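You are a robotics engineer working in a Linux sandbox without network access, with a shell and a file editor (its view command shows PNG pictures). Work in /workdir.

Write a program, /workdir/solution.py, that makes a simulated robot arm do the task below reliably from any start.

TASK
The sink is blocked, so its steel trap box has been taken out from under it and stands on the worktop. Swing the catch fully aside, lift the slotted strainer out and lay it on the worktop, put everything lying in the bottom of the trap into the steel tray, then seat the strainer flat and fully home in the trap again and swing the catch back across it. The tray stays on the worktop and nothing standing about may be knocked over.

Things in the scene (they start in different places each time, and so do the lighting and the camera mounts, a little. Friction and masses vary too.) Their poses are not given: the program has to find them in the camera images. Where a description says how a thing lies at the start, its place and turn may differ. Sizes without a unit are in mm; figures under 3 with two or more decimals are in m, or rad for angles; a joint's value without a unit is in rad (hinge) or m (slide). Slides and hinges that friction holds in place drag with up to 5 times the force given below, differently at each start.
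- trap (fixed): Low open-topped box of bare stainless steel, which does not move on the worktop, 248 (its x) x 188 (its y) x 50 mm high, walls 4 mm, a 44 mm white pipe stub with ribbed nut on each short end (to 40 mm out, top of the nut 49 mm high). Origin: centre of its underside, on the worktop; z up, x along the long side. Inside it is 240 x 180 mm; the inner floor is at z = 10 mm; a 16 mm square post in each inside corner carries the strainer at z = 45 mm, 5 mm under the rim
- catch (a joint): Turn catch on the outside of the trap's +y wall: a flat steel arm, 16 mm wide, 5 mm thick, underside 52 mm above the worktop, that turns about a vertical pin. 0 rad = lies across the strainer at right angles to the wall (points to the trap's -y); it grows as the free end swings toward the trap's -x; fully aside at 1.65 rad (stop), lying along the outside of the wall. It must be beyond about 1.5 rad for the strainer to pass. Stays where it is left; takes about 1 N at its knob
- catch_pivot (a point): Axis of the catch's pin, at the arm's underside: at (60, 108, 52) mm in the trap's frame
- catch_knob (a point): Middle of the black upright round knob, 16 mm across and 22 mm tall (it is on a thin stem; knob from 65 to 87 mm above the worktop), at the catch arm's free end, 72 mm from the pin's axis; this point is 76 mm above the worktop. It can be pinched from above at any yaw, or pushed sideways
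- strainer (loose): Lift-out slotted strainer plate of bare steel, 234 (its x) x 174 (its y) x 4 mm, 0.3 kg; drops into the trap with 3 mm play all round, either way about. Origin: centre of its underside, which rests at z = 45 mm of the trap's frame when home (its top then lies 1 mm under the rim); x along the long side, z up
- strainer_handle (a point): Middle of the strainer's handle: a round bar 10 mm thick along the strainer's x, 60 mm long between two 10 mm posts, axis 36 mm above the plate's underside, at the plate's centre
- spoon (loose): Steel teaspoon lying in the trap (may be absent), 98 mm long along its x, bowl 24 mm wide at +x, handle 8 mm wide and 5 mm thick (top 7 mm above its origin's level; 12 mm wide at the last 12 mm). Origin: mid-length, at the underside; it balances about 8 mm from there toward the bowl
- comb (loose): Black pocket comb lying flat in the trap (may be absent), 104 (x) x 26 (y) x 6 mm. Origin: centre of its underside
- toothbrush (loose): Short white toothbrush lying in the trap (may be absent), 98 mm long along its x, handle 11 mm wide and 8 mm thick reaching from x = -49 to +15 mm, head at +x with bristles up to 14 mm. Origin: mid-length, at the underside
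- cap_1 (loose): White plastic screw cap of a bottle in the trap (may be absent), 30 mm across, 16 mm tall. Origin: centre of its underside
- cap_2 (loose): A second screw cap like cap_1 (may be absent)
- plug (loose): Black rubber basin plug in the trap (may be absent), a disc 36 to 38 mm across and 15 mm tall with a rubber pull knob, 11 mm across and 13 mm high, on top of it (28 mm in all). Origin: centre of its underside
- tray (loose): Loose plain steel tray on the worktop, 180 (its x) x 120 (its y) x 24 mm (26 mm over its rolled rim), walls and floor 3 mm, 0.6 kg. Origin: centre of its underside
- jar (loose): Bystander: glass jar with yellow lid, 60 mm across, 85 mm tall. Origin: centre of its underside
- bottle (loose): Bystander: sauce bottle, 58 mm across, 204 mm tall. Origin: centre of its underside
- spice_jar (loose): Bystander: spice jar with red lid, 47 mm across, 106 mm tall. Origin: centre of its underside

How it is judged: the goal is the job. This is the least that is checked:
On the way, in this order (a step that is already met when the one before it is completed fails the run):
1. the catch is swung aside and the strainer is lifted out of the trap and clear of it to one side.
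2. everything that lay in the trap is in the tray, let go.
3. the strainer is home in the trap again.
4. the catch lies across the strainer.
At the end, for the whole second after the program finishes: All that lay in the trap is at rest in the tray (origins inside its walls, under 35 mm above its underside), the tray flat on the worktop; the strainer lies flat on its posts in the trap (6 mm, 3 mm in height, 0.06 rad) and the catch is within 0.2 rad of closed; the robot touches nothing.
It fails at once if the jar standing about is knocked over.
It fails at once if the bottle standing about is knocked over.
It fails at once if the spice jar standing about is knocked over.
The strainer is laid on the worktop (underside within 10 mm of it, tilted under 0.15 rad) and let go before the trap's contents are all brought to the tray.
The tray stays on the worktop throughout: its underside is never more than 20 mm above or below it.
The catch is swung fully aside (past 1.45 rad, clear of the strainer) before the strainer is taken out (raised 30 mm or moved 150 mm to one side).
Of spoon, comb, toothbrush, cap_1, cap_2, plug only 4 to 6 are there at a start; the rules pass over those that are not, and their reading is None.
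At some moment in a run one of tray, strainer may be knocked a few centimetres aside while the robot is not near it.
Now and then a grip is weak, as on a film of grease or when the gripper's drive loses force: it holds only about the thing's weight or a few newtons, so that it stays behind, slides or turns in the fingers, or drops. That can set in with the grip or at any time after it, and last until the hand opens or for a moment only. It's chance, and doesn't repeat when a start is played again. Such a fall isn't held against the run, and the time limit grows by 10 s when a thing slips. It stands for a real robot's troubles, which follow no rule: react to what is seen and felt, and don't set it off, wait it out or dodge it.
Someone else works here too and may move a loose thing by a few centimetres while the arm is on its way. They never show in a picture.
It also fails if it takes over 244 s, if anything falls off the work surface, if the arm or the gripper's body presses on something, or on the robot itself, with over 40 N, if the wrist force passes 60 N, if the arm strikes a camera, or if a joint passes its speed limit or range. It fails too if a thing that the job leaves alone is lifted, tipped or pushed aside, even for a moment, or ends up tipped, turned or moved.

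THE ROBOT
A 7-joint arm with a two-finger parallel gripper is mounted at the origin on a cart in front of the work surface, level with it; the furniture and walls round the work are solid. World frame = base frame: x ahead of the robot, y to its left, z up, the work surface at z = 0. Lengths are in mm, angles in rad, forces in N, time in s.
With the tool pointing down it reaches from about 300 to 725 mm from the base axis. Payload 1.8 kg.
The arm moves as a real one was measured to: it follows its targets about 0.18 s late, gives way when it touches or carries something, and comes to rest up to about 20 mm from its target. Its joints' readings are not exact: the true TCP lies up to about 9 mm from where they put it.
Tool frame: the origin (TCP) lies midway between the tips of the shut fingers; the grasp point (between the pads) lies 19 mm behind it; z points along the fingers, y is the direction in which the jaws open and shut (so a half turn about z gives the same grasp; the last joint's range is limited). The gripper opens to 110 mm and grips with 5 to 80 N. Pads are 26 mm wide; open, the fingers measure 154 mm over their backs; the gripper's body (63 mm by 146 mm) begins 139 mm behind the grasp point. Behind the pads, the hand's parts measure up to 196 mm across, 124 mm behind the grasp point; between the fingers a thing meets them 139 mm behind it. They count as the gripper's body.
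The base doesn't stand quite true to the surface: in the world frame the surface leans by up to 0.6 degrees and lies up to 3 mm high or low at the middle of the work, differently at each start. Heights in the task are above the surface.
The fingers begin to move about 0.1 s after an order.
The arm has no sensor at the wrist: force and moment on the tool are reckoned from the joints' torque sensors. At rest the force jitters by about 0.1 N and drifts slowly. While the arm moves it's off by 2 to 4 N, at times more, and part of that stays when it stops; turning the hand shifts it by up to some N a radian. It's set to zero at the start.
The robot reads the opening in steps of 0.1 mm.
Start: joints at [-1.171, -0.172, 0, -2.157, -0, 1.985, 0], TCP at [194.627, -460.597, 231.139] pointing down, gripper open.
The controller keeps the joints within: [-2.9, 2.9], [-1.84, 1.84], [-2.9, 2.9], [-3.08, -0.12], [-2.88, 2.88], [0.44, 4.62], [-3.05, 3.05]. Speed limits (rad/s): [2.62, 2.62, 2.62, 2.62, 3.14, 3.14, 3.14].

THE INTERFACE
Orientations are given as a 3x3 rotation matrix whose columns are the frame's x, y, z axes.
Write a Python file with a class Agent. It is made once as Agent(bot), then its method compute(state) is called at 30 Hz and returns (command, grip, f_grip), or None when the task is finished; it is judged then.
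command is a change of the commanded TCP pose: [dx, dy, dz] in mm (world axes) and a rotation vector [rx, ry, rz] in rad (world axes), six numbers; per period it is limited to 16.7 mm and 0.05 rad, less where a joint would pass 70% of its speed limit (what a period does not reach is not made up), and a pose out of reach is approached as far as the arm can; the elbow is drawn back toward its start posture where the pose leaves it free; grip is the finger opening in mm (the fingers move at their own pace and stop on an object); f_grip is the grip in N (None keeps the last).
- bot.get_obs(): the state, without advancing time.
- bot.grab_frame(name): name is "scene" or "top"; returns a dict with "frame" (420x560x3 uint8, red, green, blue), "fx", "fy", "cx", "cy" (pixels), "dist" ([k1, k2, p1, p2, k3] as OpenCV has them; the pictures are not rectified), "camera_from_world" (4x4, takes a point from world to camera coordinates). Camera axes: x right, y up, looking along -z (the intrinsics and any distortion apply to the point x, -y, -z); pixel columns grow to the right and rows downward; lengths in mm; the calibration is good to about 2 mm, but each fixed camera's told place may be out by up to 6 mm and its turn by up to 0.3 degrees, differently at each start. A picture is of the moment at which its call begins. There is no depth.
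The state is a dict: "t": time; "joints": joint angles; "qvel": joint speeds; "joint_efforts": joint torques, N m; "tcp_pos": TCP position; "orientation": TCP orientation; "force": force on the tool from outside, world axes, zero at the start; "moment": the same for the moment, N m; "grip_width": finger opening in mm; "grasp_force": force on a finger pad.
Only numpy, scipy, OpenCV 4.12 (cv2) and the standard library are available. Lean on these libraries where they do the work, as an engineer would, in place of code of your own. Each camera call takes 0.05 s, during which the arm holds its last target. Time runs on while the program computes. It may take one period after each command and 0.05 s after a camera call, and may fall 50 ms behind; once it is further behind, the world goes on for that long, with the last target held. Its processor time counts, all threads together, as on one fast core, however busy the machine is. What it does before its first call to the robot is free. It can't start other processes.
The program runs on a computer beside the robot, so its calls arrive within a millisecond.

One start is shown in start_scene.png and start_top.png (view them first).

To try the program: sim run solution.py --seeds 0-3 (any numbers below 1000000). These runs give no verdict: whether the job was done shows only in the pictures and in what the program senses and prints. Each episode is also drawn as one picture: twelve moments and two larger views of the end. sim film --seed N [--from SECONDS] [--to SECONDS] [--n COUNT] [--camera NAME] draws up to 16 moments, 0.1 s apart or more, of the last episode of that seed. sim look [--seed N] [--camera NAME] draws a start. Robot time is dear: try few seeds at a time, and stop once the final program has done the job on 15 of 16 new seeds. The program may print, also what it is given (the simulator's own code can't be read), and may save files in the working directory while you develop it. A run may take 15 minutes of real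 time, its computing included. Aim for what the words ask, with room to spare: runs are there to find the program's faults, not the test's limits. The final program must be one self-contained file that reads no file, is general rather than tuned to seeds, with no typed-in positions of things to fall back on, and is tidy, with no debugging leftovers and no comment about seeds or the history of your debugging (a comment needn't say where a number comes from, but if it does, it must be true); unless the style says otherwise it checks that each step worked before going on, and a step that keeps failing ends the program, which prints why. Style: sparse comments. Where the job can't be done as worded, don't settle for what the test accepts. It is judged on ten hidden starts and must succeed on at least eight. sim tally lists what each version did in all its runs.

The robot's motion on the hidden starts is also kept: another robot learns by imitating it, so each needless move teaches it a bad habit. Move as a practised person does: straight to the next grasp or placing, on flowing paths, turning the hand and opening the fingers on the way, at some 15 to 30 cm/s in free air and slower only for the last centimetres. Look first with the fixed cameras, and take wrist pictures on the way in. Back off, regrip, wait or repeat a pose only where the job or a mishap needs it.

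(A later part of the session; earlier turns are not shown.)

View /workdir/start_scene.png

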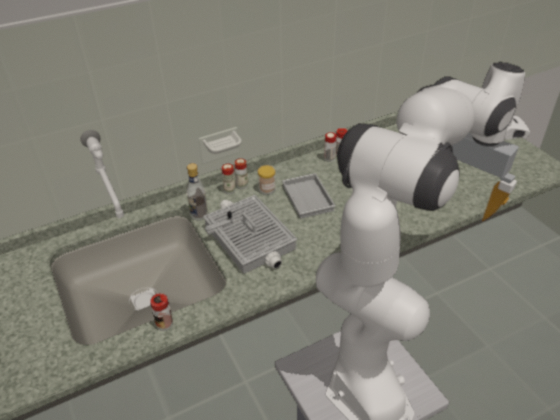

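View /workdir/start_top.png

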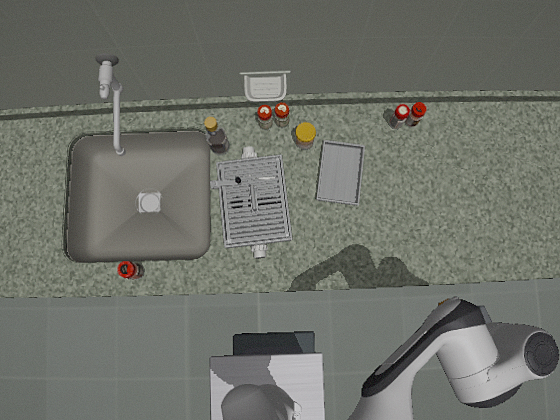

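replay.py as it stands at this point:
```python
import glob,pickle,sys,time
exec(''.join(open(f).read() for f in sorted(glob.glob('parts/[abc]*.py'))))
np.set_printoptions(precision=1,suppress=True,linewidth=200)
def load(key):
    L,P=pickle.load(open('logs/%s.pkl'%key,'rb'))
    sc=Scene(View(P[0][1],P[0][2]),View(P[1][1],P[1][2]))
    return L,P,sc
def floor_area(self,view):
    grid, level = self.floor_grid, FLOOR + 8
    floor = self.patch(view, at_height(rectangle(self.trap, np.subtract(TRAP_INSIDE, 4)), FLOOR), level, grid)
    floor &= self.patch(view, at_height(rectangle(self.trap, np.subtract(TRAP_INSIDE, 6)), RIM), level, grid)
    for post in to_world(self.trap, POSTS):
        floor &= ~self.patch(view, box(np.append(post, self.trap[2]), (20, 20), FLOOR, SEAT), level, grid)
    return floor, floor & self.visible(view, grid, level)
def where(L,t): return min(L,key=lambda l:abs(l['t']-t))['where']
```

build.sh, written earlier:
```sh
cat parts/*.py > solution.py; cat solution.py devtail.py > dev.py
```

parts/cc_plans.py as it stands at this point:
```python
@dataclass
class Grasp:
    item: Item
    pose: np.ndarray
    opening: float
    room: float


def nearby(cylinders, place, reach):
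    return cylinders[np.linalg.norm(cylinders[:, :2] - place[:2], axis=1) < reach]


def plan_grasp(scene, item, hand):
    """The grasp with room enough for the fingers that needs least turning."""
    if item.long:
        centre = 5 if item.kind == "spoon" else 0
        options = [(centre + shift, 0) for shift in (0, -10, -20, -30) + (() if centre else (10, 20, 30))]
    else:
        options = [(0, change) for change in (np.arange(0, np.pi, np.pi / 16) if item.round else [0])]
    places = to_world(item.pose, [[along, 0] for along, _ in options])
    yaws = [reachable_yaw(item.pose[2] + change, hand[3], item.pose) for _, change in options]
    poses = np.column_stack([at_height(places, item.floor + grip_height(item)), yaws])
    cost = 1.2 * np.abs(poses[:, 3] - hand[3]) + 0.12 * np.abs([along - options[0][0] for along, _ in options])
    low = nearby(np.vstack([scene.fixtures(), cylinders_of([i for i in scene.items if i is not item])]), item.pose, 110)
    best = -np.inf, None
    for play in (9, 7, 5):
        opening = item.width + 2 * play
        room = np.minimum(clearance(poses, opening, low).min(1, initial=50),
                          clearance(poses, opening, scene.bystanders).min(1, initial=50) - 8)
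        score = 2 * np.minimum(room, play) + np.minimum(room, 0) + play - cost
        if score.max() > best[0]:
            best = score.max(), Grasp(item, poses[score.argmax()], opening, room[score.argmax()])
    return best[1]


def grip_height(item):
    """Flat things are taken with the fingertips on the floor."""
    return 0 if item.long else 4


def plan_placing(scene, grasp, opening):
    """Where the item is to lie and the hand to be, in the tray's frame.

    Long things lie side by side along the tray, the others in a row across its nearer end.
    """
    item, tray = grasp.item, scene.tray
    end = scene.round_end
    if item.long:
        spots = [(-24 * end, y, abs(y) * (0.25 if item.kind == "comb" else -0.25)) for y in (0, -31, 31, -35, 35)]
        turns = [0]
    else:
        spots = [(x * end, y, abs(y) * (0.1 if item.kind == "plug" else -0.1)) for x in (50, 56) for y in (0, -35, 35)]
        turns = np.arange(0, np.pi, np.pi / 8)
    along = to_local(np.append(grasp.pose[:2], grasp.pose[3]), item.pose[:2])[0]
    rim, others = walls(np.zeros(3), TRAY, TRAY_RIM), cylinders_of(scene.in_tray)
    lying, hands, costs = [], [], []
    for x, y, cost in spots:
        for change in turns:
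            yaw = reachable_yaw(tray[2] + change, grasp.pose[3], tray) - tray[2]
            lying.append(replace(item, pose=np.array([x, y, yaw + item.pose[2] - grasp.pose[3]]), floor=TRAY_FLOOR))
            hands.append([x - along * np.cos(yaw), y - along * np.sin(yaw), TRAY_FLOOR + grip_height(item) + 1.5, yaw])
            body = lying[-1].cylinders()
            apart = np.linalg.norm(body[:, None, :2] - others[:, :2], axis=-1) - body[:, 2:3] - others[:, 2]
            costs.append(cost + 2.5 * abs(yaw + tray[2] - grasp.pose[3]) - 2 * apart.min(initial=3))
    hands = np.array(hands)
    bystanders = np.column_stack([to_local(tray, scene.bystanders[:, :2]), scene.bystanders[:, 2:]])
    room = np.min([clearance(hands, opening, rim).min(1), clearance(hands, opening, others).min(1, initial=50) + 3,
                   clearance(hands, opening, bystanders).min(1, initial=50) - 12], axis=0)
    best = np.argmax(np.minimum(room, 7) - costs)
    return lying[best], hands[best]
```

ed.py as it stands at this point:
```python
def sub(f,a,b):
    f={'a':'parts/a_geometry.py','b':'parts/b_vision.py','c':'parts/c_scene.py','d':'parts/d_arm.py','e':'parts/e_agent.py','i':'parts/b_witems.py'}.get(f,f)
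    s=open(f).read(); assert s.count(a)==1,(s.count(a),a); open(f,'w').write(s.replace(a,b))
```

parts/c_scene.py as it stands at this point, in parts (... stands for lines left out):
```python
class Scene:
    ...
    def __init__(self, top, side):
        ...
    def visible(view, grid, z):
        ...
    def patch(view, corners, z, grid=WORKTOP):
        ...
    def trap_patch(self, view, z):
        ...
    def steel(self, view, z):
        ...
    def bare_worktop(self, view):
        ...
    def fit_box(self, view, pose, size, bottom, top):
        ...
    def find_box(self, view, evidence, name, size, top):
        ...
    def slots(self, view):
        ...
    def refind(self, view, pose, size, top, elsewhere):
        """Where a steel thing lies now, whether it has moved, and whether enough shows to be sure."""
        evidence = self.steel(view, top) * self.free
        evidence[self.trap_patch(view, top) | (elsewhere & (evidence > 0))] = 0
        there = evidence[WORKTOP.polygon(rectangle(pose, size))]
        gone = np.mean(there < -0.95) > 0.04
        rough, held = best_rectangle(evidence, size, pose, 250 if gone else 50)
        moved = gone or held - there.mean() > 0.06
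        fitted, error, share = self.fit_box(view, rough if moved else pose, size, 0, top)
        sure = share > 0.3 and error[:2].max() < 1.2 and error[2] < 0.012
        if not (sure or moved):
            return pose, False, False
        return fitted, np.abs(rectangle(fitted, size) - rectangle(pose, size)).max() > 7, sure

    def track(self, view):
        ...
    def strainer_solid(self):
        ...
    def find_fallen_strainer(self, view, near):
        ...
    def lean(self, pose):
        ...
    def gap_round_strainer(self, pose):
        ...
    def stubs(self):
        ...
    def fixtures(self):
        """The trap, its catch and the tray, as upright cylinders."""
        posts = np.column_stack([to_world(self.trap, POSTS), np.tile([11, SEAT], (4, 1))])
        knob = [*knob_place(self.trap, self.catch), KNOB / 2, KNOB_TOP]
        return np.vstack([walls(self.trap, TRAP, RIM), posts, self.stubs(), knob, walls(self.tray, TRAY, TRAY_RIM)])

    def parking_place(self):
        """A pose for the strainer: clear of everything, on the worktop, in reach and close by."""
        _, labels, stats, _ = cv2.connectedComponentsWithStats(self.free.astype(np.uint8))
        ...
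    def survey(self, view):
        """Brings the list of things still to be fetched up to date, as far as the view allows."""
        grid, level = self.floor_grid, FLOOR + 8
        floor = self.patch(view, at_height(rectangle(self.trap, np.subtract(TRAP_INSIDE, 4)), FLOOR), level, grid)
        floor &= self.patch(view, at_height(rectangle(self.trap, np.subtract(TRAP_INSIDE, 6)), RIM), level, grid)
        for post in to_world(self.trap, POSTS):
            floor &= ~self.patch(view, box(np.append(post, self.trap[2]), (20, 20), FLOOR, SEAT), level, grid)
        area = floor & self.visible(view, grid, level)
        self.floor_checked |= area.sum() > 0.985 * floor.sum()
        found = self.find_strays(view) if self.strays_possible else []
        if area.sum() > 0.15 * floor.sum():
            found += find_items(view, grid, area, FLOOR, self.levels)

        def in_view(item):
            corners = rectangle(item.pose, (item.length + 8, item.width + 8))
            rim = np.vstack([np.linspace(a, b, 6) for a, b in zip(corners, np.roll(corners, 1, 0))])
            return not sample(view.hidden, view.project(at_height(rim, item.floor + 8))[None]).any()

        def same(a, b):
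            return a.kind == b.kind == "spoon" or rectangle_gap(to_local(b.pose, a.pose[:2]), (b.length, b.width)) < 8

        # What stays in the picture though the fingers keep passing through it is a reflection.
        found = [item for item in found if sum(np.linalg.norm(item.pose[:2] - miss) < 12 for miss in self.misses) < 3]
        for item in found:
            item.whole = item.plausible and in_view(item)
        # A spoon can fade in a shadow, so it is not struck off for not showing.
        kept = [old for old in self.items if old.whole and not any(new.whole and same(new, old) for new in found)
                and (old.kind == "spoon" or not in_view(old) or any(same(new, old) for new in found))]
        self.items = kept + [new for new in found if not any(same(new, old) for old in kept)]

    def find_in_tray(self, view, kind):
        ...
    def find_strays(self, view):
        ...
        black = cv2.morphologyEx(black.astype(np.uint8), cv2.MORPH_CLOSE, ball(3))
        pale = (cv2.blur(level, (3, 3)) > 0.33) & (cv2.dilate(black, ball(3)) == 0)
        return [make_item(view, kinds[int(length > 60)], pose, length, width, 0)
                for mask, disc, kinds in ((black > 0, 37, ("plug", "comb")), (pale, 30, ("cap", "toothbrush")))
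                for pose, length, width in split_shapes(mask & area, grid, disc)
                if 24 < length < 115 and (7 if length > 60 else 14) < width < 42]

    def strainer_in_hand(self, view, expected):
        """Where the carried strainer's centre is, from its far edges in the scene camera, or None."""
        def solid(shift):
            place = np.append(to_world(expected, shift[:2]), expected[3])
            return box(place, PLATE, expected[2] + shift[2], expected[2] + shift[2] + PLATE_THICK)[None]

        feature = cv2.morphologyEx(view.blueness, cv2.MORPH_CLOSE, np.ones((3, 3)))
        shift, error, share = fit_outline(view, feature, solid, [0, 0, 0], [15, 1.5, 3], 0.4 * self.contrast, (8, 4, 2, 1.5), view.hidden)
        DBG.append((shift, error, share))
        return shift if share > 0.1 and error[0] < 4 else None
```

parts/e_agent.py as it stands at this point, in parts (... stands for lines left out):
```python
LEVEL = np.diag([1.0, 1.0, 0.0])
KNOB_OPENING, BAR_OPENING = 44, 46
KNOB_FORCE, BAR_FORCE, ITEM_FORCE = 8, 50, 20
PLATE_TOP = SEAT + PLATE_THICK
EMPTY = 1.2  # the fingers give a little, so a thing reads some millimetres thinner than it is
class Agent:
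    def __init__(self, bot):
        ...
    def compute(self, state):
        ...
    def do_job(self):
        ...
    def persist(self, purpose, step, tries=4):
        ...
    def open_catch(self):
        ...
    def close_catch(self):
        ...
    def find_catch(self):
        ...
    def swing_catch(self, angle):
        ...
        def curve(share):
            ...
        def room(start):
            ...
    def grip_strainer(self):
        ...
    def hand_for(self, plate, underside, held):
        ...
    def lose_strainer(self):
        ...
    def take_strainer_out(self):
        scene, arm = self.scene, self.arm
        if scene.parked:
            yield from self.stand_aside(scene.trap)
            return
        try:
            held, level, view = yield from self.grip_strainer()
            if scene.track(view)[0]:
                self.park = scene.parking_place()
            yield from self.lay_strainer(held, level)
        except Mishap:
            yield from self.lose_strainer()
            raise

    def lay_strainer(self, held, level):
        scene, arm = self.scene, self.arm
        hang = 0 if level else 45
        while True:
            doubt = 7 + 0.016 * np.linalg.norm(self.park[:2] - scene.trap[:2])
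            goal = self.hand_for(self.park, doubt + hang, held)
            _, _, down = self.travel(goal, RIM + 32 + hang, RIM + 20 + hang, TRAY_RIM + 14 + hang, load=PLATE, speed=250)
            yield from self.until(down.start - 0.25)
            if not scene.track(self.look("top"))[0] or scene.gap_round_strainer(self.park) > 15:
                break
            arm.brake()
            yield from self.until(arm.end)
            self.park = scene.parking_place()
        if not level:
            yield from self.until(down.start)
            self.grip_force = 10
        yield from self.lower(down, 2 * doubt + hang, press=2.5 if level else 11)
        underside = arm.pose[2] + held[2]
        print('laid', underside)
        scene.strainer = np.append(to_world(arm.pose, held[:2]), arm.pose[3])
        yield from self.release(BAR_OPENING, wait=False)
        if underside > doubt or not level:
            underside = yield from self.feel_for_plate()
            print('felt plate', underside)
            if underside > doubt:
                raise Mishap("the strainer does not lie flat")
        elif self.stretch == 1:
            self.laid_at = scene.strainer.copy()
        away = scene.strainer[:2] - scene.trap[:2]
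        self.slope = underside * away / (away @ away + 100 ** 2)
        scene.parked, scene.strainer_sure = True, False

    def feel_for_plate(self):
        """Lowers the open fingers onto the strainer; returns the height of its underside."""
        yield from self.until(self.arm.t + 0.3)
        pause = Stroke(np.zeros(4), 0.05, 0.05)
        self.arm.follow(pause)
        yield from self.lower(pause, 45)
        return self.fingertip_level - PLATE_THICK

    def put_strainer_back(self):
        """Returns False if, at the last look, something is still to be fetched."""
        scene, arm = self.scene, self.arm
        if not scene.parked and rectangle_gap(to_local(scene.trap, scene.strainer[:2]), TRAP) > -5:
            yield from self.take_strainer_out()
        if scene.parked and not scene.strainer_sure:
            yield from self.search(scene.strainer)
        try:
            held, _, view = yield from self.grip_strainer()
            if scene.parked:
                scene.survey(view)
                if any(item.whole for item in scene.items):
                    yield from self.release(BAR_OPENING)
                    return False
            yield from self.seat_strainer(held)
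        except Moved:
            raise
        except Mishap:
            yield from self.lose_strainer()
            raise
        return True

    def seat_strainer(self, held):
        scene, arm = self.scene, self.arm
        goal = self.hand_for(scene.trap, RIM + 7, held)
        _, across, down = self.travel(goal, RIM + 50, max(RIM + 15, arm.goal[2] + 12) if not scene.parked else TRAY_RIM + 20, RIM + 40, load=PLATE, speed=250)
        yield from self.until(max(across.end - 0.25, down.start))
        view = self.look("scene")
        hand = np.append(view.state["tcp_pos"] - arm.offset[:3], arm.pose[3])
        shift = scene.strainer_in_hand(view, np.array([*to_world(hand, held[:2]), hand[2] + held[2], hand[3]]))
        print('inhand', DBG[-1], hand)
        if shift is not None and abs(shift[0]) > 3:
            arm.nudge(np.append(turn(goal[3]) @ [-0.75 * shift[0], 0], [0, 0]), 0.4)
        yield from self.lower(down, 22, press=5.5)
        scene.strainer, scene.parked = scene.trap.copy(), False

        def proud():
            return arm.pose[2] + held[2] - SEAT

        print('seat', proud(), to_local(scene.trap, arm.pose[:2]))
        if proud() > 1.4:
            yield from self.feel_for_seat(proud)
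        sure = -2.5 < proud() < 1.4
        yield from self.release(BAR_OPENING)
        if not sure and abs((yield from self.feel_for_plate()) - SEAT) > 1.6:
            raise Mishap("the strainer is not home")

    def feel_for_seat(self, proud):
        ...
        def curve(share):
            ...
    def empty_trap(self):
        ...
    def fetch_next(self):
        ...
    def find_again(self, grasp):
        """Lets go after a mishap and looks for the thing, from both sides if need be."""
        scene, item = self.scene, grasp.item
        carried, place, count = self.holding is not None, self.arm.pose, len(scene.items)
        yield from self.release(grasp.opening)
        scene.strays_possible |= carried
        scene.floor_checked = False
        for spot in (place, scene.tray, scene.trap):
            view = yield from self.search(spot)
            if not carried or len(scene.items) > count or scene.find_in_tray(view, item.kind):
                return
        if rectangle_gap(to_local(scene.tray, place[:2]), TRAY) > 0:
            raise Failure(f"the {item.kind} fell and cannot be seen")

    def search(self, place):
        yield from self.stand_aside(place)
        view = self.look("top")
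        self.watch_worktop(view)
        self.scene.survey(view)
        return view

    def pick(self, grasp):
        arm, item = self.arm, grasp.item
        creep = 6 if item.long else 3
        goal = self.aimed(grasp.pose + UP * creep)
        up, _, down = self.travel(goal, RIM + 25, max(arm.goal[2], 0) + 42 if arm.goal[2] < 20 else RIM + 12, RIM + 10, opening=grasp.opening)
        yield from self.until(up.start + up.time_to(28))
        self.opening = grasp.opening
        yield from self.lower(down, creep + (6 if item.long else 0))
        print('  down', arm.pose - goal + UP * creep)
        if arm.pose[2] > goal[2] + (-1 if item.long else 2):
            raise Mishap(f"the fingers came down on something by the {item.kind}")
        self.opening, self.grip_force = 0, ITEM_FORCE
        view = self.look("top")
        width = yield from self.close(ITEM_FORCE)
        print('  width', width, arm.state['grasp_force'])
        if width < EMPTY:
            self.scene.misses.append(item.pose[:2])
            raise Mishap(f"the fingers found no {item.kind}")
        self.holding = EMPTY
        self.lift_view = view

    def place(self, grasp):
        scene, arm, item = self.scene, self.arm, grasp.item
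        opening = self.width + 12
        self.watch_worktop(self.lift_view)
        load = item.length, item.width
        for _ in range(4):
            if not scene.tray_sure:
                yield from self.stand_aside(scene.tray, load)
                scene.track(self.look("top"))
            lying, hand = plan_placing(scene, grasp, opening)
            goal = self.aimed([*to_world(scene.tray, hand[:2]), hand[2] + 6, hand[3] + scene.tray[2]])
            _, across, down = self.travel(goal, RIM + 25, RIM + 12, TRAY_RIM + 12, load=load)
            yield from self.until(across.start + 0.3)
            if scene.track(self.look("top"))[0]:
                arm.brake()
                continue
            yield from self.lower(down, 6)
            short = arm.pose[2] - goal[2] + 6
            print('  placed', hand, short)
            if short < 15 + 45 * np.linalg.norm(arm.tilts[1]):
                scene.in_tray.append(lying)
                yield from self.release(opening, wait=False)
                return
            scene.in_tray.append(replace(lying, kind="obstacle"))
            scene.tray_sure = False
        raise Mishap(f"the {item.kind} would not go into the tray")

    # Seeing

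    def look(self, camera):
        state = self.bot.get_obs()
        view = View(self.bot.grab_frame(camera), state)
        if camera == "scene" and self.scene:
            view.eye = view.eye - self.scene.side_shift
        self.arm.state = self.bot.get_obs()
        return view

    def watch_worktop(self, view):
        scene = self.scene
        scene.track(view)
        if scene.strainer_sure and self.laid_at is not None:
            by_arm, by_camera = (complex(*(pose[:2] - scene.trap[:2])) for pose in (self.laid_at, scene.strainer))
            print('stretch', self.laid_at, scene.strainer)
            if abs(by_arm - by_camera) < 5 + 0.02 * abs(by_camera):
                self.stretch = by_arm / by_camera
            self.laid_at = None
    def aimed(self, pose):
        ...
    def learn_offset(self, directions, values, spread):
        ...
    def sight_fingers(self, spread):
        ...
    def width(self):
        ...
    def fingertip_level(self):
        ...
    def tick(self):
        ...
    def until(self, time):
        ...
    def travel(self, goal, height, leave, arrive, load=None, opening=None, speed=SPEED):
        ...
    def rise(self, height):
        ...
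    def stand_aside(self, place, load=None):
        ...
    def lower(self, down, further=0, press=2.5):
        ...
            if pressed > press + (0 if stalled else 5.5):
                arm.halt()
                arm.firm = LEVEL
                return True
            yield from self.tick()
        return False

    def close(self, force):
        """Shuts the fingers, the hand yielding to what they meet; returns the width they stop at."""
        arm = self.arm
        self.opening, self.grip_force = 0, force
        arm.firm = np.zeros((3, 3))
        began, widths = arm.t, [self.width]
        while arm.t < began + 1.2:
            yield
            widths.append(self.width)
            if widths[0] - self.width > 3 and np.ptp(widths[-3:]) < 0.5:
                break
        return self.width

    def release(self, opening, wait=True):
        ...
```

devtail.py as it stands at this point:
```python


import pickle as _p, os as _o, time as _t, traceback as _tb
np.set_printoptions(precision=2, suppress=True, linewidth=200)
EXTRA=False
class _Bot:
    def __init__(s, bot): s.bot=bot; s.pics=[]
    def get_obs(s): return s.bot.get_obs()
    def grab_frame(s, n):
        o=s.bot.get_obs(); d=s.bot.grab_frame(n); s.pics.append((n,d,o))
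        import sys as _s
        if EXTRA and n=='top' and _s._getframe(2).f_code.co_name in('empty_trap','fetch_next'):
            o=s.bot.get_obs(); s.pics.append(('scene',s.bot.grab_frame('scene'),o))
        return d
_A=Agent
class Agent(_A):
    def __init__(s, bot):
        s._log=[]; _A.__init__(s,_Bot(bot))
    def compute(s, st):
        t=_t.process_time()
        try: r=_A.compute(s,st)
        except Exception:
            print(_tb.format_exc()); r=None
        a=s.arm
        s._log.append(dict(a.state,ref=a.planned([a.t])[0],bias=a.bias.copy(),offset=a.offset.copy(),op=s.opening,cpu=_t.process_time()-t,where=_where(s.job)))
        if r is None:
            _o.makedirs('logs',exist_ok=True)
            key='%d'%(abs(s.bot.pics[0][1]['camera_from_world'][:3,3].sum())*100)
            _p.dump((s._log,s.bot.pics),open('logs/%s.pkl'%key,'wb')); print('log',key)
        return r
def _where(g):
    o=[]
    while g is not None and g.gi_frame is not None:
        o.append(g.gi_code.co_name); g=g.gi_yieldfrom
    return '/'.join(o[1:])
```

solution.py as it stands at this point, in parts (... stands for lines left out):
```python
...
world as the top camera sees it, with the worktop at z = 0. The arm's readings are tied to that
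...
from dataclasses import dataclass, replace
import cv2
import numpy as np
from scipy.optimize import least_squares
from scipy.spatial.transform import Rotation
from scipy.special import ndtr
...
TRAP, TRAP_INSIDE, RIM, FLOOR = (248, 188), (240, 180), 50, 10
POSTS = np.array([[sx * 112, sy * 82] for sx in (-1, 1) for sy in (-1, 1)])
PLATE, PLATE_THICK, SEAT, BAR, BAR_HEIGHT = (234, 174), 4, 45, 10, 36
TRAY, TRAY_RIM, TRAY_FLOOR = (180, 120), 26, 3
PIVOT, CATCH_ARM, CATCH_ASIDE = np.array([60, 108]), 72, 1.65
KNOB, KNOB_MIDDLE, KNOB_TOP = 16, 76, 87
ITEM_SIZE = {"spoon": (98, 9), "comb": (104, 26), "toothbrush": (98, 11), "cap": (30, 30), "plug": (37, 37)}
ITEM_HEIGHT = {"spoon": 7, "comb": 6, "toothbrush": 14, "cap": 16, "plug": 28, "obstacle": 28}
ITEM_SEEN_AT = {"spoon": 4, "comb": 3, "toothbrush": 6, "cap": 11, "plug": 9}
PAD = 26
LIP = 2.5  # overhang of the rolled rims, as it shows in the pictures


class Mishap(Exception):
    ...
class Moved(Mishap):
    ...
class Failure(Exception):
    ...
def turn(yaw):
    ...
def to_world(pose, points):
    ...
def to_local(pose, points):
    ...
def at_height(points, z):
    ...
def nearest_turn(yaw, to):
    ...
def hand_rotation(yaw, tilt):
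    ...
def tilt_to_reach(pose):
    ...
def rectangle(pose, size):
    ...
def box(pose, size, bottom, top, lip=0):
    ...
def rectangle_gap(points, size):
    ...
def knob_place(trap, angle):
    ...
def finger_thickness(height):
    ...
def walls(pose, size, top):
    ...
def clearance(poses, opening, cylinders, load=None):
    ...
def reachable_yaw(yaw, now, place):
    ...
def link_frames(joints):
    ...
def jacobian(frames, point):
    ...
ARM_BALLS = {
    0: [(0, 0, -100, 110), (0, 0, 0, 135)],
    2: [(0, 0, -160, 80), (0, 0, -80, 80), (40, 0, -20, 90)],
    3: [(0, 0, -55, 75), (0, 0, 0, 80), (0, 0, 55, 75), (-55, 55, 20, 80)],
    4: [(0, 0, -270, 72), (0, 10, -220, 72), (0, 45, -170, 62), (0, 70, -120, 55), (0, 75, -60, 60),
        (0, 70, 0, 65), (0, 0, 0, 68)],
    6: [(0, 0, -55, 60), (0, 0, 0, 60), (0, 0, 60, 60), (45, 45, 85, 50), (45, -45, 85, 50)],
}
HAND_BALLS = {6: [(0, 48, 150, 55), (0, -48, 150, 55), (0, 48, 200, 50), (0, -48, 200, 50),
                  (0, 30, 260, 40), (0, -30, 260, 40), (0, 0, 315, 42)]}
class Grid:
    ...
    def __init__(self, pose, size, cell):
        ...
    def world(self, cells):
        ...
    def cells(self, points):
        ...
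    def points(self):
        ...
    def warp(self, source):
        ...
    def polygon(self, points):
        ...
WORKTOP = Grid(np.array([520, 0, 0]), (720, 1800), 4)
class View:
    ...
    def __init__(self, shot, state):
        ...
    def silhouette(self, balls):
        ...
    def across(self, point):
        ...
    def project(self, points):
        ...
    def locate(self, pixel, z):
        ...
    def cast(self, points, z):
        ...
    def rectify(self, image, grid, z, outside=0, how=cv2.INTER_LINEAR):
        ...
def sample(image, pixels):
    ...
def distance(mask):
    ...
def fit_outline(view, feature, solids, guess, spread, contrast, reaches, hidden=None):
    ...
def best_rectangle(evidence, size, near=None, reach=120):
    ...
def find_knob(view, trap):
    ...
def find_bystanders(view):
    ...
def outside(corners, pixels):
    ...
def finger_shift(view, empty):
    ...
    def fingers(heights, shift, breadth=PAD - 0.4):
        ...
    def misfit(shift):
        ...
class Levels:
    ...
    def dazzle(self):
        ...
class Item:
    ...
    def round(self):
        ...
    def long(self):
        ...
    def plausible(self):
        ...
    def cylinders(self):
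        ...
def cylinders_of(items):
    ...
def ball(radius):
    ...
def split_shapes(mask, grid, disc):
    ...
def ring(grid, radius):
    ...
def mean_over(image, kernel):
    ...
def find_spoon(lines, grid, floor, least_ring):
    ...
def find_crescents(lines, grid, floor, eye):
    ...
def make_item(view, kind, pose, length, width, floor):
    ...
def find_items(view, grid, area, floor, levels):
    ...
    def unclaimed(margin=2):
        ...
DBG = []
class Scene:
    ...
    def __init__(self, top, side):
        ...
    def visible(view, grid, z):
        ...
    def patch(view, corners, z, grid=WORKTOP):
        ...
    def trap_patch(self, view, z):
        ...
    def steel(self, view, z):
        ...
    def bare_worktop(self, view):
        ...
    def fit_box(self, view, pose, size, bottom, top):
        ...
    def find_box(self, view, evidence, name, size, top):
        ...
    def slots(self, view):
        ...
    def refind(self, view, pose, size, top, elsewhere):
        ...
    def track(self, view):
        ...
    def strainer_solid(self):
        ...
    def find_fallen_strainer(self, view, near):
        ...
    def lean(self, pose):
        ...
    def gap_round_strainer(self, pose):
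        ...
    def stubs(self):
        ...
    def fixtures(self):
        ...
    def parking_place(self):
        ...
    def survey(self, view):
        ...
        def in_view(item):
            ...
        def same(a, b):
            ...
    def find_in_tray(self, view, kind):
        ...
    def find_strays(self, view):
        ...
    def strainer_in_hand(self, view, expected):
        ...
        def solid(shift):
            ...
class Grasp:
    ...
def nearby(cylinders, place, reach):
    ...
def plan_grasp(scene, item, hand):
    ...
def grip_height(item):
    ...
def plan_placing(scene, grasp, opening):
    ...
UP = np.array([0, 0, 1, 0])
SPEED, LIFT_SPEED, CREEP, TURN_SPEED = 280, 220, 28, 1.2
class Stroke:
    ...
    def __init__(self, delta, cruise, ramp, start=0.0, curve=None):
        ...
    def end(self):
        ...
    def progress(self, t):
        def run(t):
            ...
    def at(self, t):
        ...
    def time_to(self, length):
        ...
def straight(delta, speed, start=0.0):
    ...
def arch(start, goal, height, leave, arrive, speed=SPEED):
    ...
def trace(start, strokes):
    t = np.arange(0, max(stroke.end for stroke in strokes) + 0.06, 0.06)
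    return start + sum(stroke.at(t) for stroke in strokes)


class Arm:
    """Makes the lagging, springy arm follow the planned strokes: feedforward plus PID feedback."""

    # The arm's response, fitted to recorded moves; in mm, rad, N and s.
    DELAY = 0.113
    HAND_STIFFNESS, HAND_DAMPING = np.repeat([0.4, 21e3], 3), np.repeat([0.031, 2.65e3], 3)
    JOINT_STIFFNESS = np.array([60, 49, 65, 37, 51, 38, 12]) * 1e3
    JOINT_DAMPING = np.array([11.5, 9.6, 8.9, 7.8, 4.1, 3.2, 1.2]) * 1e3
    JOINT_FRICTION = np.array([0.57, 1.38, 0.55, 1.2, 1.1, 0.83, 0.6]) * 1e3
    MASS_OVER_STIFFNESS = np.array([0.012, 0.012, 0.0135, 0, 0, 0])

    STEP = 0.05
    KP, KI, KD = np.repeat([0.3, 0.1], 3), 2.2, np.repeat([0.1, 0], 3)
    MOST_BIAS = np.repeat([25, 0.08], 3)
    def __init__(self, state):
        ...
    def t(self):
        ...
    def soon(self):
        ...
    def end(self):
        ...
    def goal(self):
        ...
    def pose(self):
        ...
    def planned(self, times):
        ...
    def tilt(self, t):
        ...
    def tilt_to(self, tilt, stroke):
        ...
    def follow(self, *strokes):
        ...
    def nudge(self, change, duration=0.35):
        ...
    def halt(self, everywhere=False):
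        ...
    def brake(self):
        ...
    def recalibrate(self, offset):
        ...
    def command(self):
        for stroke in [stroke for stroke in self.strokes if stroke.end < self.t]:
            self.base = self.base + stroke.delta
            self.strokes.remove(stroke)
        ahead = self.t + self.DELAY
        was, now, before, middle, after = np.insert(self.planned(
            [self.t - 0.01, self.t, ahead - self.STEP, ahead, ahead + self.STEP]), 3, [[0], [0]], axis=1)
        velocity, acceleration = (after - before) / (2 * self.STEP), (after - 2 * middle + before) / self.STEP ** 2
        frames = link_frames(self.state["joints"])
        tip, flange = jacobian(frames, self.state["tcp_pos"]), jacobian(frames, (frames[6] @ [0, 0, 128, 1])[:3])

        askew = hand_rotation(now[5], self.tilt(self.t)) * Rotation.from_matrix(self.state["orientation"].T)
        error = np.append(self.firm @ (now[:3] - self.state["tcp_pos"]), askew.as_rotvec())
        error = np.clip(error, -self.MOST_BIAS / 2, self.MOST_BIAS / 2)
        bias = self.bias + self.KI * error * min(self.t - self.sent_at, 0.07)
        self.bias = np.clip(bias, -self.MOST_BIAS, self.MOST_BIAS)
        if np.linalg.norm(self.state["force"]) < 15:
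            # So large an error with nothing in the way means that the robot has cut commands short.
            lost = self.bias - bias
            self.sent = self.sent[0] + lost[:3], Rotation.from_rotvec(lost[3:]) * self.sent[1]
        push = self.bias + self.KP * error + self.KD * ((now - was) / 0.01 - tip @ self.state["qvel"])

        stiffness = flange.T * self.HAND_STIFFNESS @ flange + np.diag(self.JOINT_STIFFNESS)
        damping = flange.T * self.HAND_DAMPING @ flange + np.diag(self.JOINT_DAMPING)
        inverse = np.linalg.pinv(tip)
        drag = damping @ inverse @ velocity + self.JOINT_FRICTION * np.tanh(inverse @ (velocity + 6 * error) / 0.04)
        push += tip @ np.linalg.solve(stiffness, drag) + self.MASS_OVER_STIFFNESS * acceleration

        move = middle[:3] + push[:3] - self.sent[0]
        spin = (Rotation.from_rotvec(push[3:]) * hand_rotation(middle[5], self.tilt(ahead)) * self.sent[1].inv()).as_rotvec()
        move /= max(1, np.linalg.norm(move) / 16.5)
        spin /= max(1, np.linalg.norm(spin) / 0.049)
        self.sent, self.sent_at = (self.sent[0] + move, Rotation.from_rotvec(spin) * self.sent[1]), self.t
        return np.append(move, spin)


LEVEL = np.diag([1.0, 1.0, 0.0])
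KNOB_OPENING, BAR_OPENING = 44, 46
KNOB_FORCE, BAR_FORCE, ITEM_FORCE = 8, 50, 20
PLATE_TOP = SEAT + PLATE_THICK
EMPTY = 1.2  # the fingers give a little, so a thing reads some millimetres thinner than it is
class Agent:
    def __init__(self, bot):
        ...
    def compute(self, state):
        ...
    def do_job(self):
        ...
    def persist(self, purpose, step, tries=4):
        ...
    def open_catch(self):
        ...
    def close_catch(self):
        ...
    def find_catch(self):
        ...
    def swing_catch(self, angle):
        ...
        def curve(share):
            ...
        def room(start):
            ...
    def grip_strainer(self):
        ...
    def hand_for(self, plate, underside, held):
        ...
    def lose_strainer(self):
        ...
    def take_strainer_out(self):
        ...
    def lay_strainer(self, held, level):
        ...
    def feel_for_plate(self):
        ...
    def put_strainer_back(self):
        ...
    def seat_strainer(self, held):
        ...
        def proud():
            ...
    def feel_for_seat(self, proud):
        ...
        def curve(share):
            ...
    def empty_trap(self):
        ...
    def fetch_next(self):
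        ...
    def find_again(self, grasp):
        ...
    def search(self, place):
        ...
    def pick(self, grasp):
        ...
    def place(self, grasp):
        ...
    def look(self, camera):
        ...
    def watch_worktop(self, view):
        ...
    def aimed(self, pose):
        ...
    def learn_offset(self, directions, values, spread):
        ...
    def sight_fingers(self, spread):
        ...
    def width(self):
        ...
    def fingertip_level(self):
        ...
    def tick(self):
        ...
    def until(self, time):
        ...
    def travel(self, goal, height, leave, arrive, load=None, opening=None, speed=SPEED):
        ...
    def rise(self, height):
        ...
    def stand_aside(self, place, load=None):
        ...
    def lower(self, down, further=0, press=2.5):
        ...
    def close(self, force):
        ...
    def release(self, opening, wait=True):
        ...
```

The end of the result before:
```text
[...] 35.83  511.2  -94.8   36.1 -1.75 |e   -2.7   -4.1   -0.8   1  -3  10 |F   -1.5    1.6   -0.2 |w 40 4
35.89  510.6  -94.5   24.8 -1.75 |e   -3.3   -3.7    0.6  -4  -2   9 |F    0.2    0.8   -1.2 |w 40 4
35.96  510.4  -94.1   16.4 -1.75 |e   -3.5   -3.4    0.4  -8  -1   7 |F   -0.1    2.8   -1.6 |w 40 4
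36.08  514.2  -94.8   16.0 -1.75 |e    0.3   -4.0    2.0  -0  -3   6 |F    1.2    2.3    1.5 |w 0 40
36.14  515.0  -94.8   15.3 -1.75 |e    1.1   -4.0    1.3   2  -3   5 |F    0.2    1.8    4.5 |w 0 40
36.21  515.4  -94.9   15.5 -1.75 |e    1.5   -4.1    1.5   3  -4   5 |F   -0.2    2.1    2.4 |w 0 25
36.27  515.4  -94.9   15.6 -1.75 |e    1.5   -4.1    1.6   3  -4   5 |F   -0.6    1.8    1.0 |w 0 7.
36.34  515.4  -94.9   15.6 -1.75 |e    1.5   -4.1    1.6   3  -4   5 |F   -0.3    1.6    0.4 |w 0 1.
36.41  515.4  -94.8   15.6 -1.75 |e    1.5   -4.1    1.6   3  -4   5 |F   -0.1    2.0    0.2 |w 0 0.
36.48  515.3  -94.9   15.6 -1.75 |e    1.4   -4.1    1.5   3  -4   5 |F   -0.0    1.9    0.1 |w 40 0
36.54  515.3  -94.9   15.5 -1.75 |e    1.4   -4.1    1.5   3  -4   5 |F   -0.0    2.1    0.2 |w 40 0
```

```bash
cd /workdir; python - <<'E'
from ed import sub
sub('d','''    MASS_OVER_STIFFNESS = np.array([0.012, 0.012, 0.0135, 0, 0, 0])
''','''    # What remains, in the directions outward, sideways and up: lead per acceleration and per speed.
    LEAD_PER_ACCELERATION = np.array([[11, 0, 1.3], [-1.6, 10.2, 0], [-3, 0, 12.8]]) * 1e-3
    LEAD_PER_SPEED = np.array([-11, -8, -4]) * 1e-3
''')
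sub('d','''        push += tip @ np.linalg.solve(stiffness, drag) + self.MASS_OVER_STIFFNESS * acceleration
''','''        push += tip @ np.linalg.solve(stiffness, drag)
        axes = Rotation.from_euler("z", np.arctan2(now[1], now[0])).as_matrix()
        push[:3] += axes @ (self.LEAD_PER_ACCELERATION @ (acceleration[:3] @ axes) + self.LEAD_PER_SPEED * (velocity[:3] @ axes))
''')
P='parts/cc_plans.py'
sub(P,'''    low = nearby(np.vstack([scene.fixtures(), cylinders_of([i for i in scene.items if i is not item])]), item.pose, 110)
    best = -np.inf, None
    for play in (9, 7, 5):
        opening = item.width + 2 * play
        room = np.minimum(clearance(poses, opening, low).min(1, initial=50),
                          clearance(poses, opening, scene.bystanders).min(1, initial=50) - 8)
''','''    # A rim only guides the tapered fingers, so it may come closer than the rest.
    obstacles = [(nearby(scene.fixtures(), item.pose, 110), 2.5), (scene.bystanders, -8),
                 (cylinders_of([other for other in scene.items if other is not item]), 0)]
    best = -np.inf, None
    for play in (10, 8, 6):
        opening = item.width + 2 * play
        room = np.min([clearance(poses, opening, things).min(1, initial=50) + grace for things, grace in obstacles], axis=0)
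''')
sub(P,'def plan_placing(scene, grasp, opening):','def plan_placing(scene, grasp, opening, blocked):')
sub(P,'cylinders_of(scene.in_tray)','cylinders_of(scene.in_tray + blocked)')
sub(P,'for y in (0, -35, 35)]\n        turns = np','for y in (0, -36, 36)]\n        turns = np')
sub('a',', "obstacle": 28}','}')

s=open('parts/c_scene.py').read()
a=s.index('\n    def strainer_in_hand'); s=s[:a]+'''
    def find_on_strainer(self, view):
        """Things that have fallen on the parked strainer show by hiding the worktop in its slots."""
        grid, level = Grid(self.strainer, np.subtract(PLATE, 26), 1.5), PLATE_THICK + 8
        area = self.visible(view, grid, level) & ~self.patch(view, box(self.strainer, (100, 36), 0, BAR_HEIGHT + BAR), level, grid)
        covered = cv2.morphologyEx(view.rectify(view.blueness, grid, level), cv2.MORPH_TOPHAT, np.ones((75, 1)))
        covered = (cv2.blur(covered, (1, 3)) > 0.33 * self.contrast) & area
        covered = cv2.morphologyEx(covered.astype(np.uint8), cv2.MORPH_CLOSE, ball(5))
        DBG.append(('cov', covered))
        bright = cv2.blur(view.rectify(view.image.max(-1), grid, level), (7, 7))
        items = []
        for pose, length, width in split_shapes(covered, grid, 30):
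            black = sample(bright, grid.cells(pose[:2])[None, None]) < 1.6 * self.levels.black + 15
            kind = (("cap", "toothbrush"), ("plug", "comb"))[black.item()][int(length > 50)]
            items.append(make_item(view, kind, pose, *ITEM_SIZE[kind], PLATE_THICK))
        return items


'''
open('parts/c_scene.py','w').write(s)
sub('c','found = self.find_strays(view) if self.strays_possible else []','found = self.find_strays(view) + self.find_on_strainer(view) if self.strays_possible else []')
sub('c','''        return np.vstack([walls(self.trap, TRAP, RIM), posts, self.stubs(), knob, walls(self.tray, TRAY, TRAY_RIM)])''','''        return np.vstack([walls(self.trap, TRAP, RIM), posts, self.stubs(), knob, walls(self.tray, TRAY, TRAY_RIM)])

    def handle(self):
        bar = to_world(self.strainer, [[x, 0] for x in range(-36, 37, 12)])
        return np.column_stack([bar, np.tile([BAR / 2, BAR_HEIGHT + BAR / 2], (len(bar), 1))])''')
sub(P,'(scene.bystanders, -8),','(scene.handle(), 0), (scene.bystanders, -8),')
sub('c','sure = share > 0.3 and error[:2].max() < 1.2 and error[2] < 0.012','sure = (share > 0.3 and error[:2].max() < 1.2 and error[2] < 0.012) or held > 0.9')

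s=open('parts/e_agent.py').read()
a=s.index('        _, across, down = self.travel(goal, RIM + 50'); b=s.index('        yield from self.lower(down, 22')
s=s[:a]+'''        down = self.travel(goal, RIM + 36, TRAY_RIM + 20, RIM + 22, load=PLATE, speed=250)[2]
'''+s[b:]
a=s.index('    def place(self'); b=s.index('    # Seeing')
s=s[:a]+'''    def place(self, grasp):
        scene, arm, item = self.scene, self.arm, grasp.item
        opening, load, blocked = self.width + 12, (item.length, item.width), []
        for _ in range(5):
            if not scene.tray_sure:
                yield from self.find_tray(load)
            lying, hand = plan_placing(scene, grasp, opening, blocked)
            goal = self.aimed([*to_world(scene.tray, hand[:2]), hand[2] + 6, hand[3] + scene.tray[2]])
            _, across, down = self.travel(goal, RIM + 25, RIM + 12, TRAY_RIM + 12, load=load)
            if (yield from self.tray_moves(across.start + 0.25, down.start - 0.3)):
                arm.brake()
                blocked.clear()
                continue
            yield from self.lower(down, 6)
            short = self.fingertip_level - goal[2] + 6
            print('  placed', hand, short)
            if short < 15 + 45 * np.linalg.norm(arm.tilts[1]):
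                scene.in_tray.append(lying)
                yield from self.release(opening, wait=False)
                return
            blocked.append(lying)
            scene.tray_sure = False
        raise Failure(f"the {item.kind} would not go into the tray")

    def tray_moves(self, early, late):
        """Looks at the tray on the way there, again before the descent if the way is long."""
        for time in (early, late) if late > early + 0.3 else (early,):
            yield from self.until(time)
            if self.scene.track(self.look("top"))[0]:
                return True
        return False

    def find_tray(self, load):
        for _ in range(3):
            yield from self.stand_aside(self.scene.tray, load)
            self.scene.track(self.look("top"))
            if self.scene.tray_sure:
                return
        raise Failure("the tray is no longer to be seen on the worktop")

'''+s[b:]
open('parts/e_agent.py','w').write(s)
sub('e','''        if not scene.parked and rectangle_gap(to_local(scene.trap, scene.strainer[:2]), TRAP) > -5:
            yield from self.take_strainer_out()
        if scene.parked and not scene.strainer_sure:
            yield from self.search(scene.strainer)
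        try:
            held, _, view = yield from self.grip_strainer()
            if scene.parked:
                scene.survey(view)
                if any(item.whole for item in scene.items):
                    yield from self.release(BAR_OPENING)
                    return False
''','''        if not scene.parked:
            yield from self.take_strainer_out()
        if not scene.strainer_sure:
            yield from self.search(scene.strainer)
        try:
            held, _, view = yield from self.grip_strainer()
            scene.survey(view)
            if any(item.whole for item in scene.items):
                yield from self.release(BAR_OPENING)
                return False
''')
sub('e','''        print('  down', arm.pose - goal + UP * creep)
        if arm.pose[2] > goal[2] + (-1 if item.long else 2):
            raise Mishap(f"the fingers came down on something by the {item.kind}")
''','''        print('  down', arm.pose - goal + UP * creep)
        if arm.pose[2] > lowest + 3.2:
            arm.nudge(UP * 4, 0.2)
            yield from self.until(arm.end - 0.1)
            self.opening += 10
            yield from self.feel_down(arm.goal[2] - lowest + press)
            print('  down again', arm.pose[2] - lowest)
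            if arm.pose[2] > lowest + 3.2:
                raise Mishap(f"the fingers came down on something by the {item.kind}")
''')
sub('e','''        creep = 6 if item.long else 3
''','''        creep, press = (6, 6) if item.long else (3, 0)
''')
sub('e','''        goal = self.aimed(grasp.pose + UP * creep)
''','''        goal = self.aimed(grasp.pose + UP * creep)
        lowest = goal[2] - creep
''')
sub('e','creep + (6 if item.long else 0))','creep + press)')
sub('e','''        self.lift_view = view
''','''        self.watch_worktop(view)
''')
sub('e','''        yield from self.until(self.arm.t + 0.3)
        pause = Stroke(np.zeros(4), 0.05, 0.05)
        self.arm.follow(pause)
        yield from self.lower(pause, 45)
        return''','''        yield from self.feel_down(45)
        return''')
sub('e','''    def close(self, force):''','''    def feel_down(self, depth):
        """Gives the fingers time to open, then lowers them slowly until they touch."""
        pause = Stroke(np.zeros(4), 0.05, 0.35)
        self.arm.follow(pause)
        yield from self.lower(pause, depth)

    def close(self, force):''')
sub('e','''        print('laid', underside)
''','''        print('laid', underside)
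        arm.halt(everywhere=True)
''')
sub('e','''        if rectangle_gap(to_local(scene.tray, place[:2]), TRAY) > 0:''','''        if rectangle_gap(to_local(scene.tray, place[:2]), TRAY) > 30:''')
sub('devtail.py','''        a=s.arm
''','''        a=s.arm
        if r is not None:
            if s.holding is not None and not s._was: s._n+=1; s._p0=a.pose.copy()
            s._was=s.holding is not None
            if s._was and s._n in INJECT and s._n not in s._done and np.linalg.norm((a.pose-s._p0)[:3])>INJECT[s._n]:
                s._done.add(s._n); s._until=a.t+0.25; s._w=s.width+14; print('INJECT',s._n,a.t,a.pose)
            if a.t<s._until: r=r[0],s._w,r[2]
''')
sub('devtail.py','s._log=[];','s._log=[]; s._n=0; s._was=False; s._done=set(); s._until=0;')
sub('devtail.py','EXTRA=False','EXTRA=False\nINJECT={}')
E
cat > run.sh <<'E'
sh build.sh; [ -n "$2" ] && sed -i "s/^INJECT={}/INJECT=$2/" dev.py; sim run dev.py --seeds $1 | sed 's/array//g;s/, dtype=float32//g;s/np.float64//g;s/np.float32//g;s/  */ /g;s/(\[/[/g;s/\])/]/g;s/, True,//g' | cut -c1-300
E
cat > t14.py <<'E'
from replay import *
for key,park in [('189697',[467.49,-610.81,0.01]),('192665',[481.67,-560.82,-0.18]),('198313',[491.87,-508.15,-0.24]),('190789',[471.78,-567.83,-0.05]),('189518',[474.34,-556.68,-0.87]),('195658',[550,-196,.08]),('195273',[486,-529,.13]),('197806',[479,-223,.06]),('195166',None)]:
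    L,P,sc=load(key); sc.strainer=np.array(park) if park else sc.parking_place(); out=[]
    t0=max(l['t'] for l in L if 'lay_strainer' in l['where'] and l['t']<20)
    for n,d,o in P[2:]:
        if n!='top' or o['t']<t0 or 'seat' in where(L,o['t']) or o['t']>48: continue
        sc.parked=True
        v=View(d,o); sc.track(v); a=sc.find_on_strainer(v); c=DBG[-1][1].sum(); b=sc.find_strays(v)
        out.append((int(c),[(i.kind,o['t'],i.pose.round()) for i in a+b]) if a+b else int(c))
    print(key,out)
E
python t14.py | grep -v moved
```

```text
189697 [11, 199, 196, (256, [('toothbrush', 17.975, array([ 481., -679.,   -3.]))]), 214, (279, [('toothbrush', 21.5417, array([ 468., -679.,   -3.]))]), 219, 217, 184, (421, [('toothbrush', 30.6083, array([ 488., -755.,    3.]))]), (383, [('toothbrush', 31.1917, array([ 473., -751.,    3.]))]), (268, [('toothbrush', 33.375, array([ 449., -745.,    3.]))]), (439, [('toothbrush', 35.9917, array([ 482., -754.,    3.]))]), (349, [('toothbrush', 38.7083, array([ 490., -756.,    3.]))]), (321, [('toothbrush', 41.125, array([ 488., -756.,    3.]))]), (424, [('toothbrush', 42.175, array([ 518., -762.,    3.]))]), 222, 91, 20]
192665 [71, (364, [('comb', 14.8917, array([ 530., -636.,    3.]))]), (327, [('toothbrush', 15.9083, array([ 552., -637.,   -3.]))]), 267, (359, [('toothbrush', 19.975, array([ 474., -624.,    3.]))]), (303, [('toothbrush', 20.9917, array([ 523., -634.,    3.]))]), 282, (332, [('toothbrush', 24.4917, array([ 474., -625.,    3.]))]), (301, [('comb', 25.5417, array([ 531., -636.,    3.]))]), 195, (362, [('comb', 29.3083, array([ 457., -623.,    3.])), ('toothbrush', 29.3083, array([ 554., -638.,   -3.]))]), 322, 204, 196, 181, 0]
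198313 [50, 215, 157, 103, 175, 200, 176, 134, 255, 185, 173, 181, 220, 198, 159, 180, 160, 195, 187, 248]
190789 [13, (246, [('toothbrush', 14.0083, array([ 473., -641.,    3.]))]), 243, (290, [('toothbrush', 16.5083, array([ 452., -639.,    3.]))]), (280, [('toothbrush', 18.6583, array([ 460., -640.,    3.]))]), (261, [('toothbrush', 19.675, array([ 461., -640.,    3.]))]), (281, [('toothbrush', 21.025, array([ 416., -637.,    3.]))]), (264, [('toothbrush', 22.7417, array([ 451., -639.,    3.]))]), 233, (222, [('toothbrush', 25.4083, array([ 446., -639.,    3.]))]), (230, [('toothbrush', 27.825, array([ 452., -640.,    3.]))]), (252, [('toothbrush', 28.8417, array([ 461., -640.,    3.]))]), (240, [('toothbrush', 30.525, array([ 451., -639.,    3.]))]), 246, 1]
189518 [0, (0, [('cap', 15.9917, array([ 606., -516.,    0.])), ('toothbrush', 15.9917, array([ 567., -462.,    2.]))]), 2, 2, 1, 15, 8, 5, 15, 2, 8, 13, 11, 13, 1]
195658 [(138, [('cap', 10.675, array([ 475., -273.,   -3.]))]), 26, 38, 40, 23, 22, 21, 17, 20, 33, 53, 15, 18, 38, 2, 7, 56, 37]
195273 [0, (294, [('toothbrush', 14.4083, array([ 494., -600.,   -3.]))]), (425, [('toothbrush', 15.425, array([ 503., -599.,   -3.]))]), (296, [('toothbrush', 16.7417, array([ 523., -596.,   -3.]))]), (286, [('toothbrush', 18.5583, array([ 510., -598.,   -3.]))]), 346, (387, [('toothbrush', 20.925, array([ 478., -599.,   -3.]))]), (466, [('toothbrush', 23.0417, array([ 494., -600.,   -3.])), ('cap', 23.0417, array([ 483., -480.,    2.]))]), (316, [('toothbrush', 24.0917, array([ 522., -596.,   -3.]))]), (282, [('toothbrush', 25.4083, array([ 523., -596.,   -3.]))]), (323, [('toothbrush', 27.4583, array([ 522., -597.,   -3.]))]), (290, [('toothbrush', 28.5417, array([ 523., -596.,   -3.]))]), 301, (369, [('toothbrush', 32.1417, array([ 523., -596.,   -3.]))]), (332, [('toothbrush', 33.1583, array([ 503., -599.,   -3.]))]), (250, [('toothbrush', 34.6417, array([ 502., -599.,   -3.]))]), (365, [('toothbrush', 35.225, array([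 523., -596.,   -3.]))]), 0]
197806 [7, 125, 113, 13, (157, [('cap', 18.0917, array([ 475., -286.,    1.]))]), 54, 35, 105, 103, 128, 121, 152, 71, 111, 0]
195166 [65, 236, 217, 246, 227, 225, 215, 227, 209, (253, [('toothbrush', 28.8083, array([ 443., -682.,    3.]))]), 275, 216, (306, [('toothbrush', 33.525, array([ 424., -678.,    3.]))]), (270, [('toothbrush', 34.1083, array([ 424., -678.,    3.]))]), 47]
```

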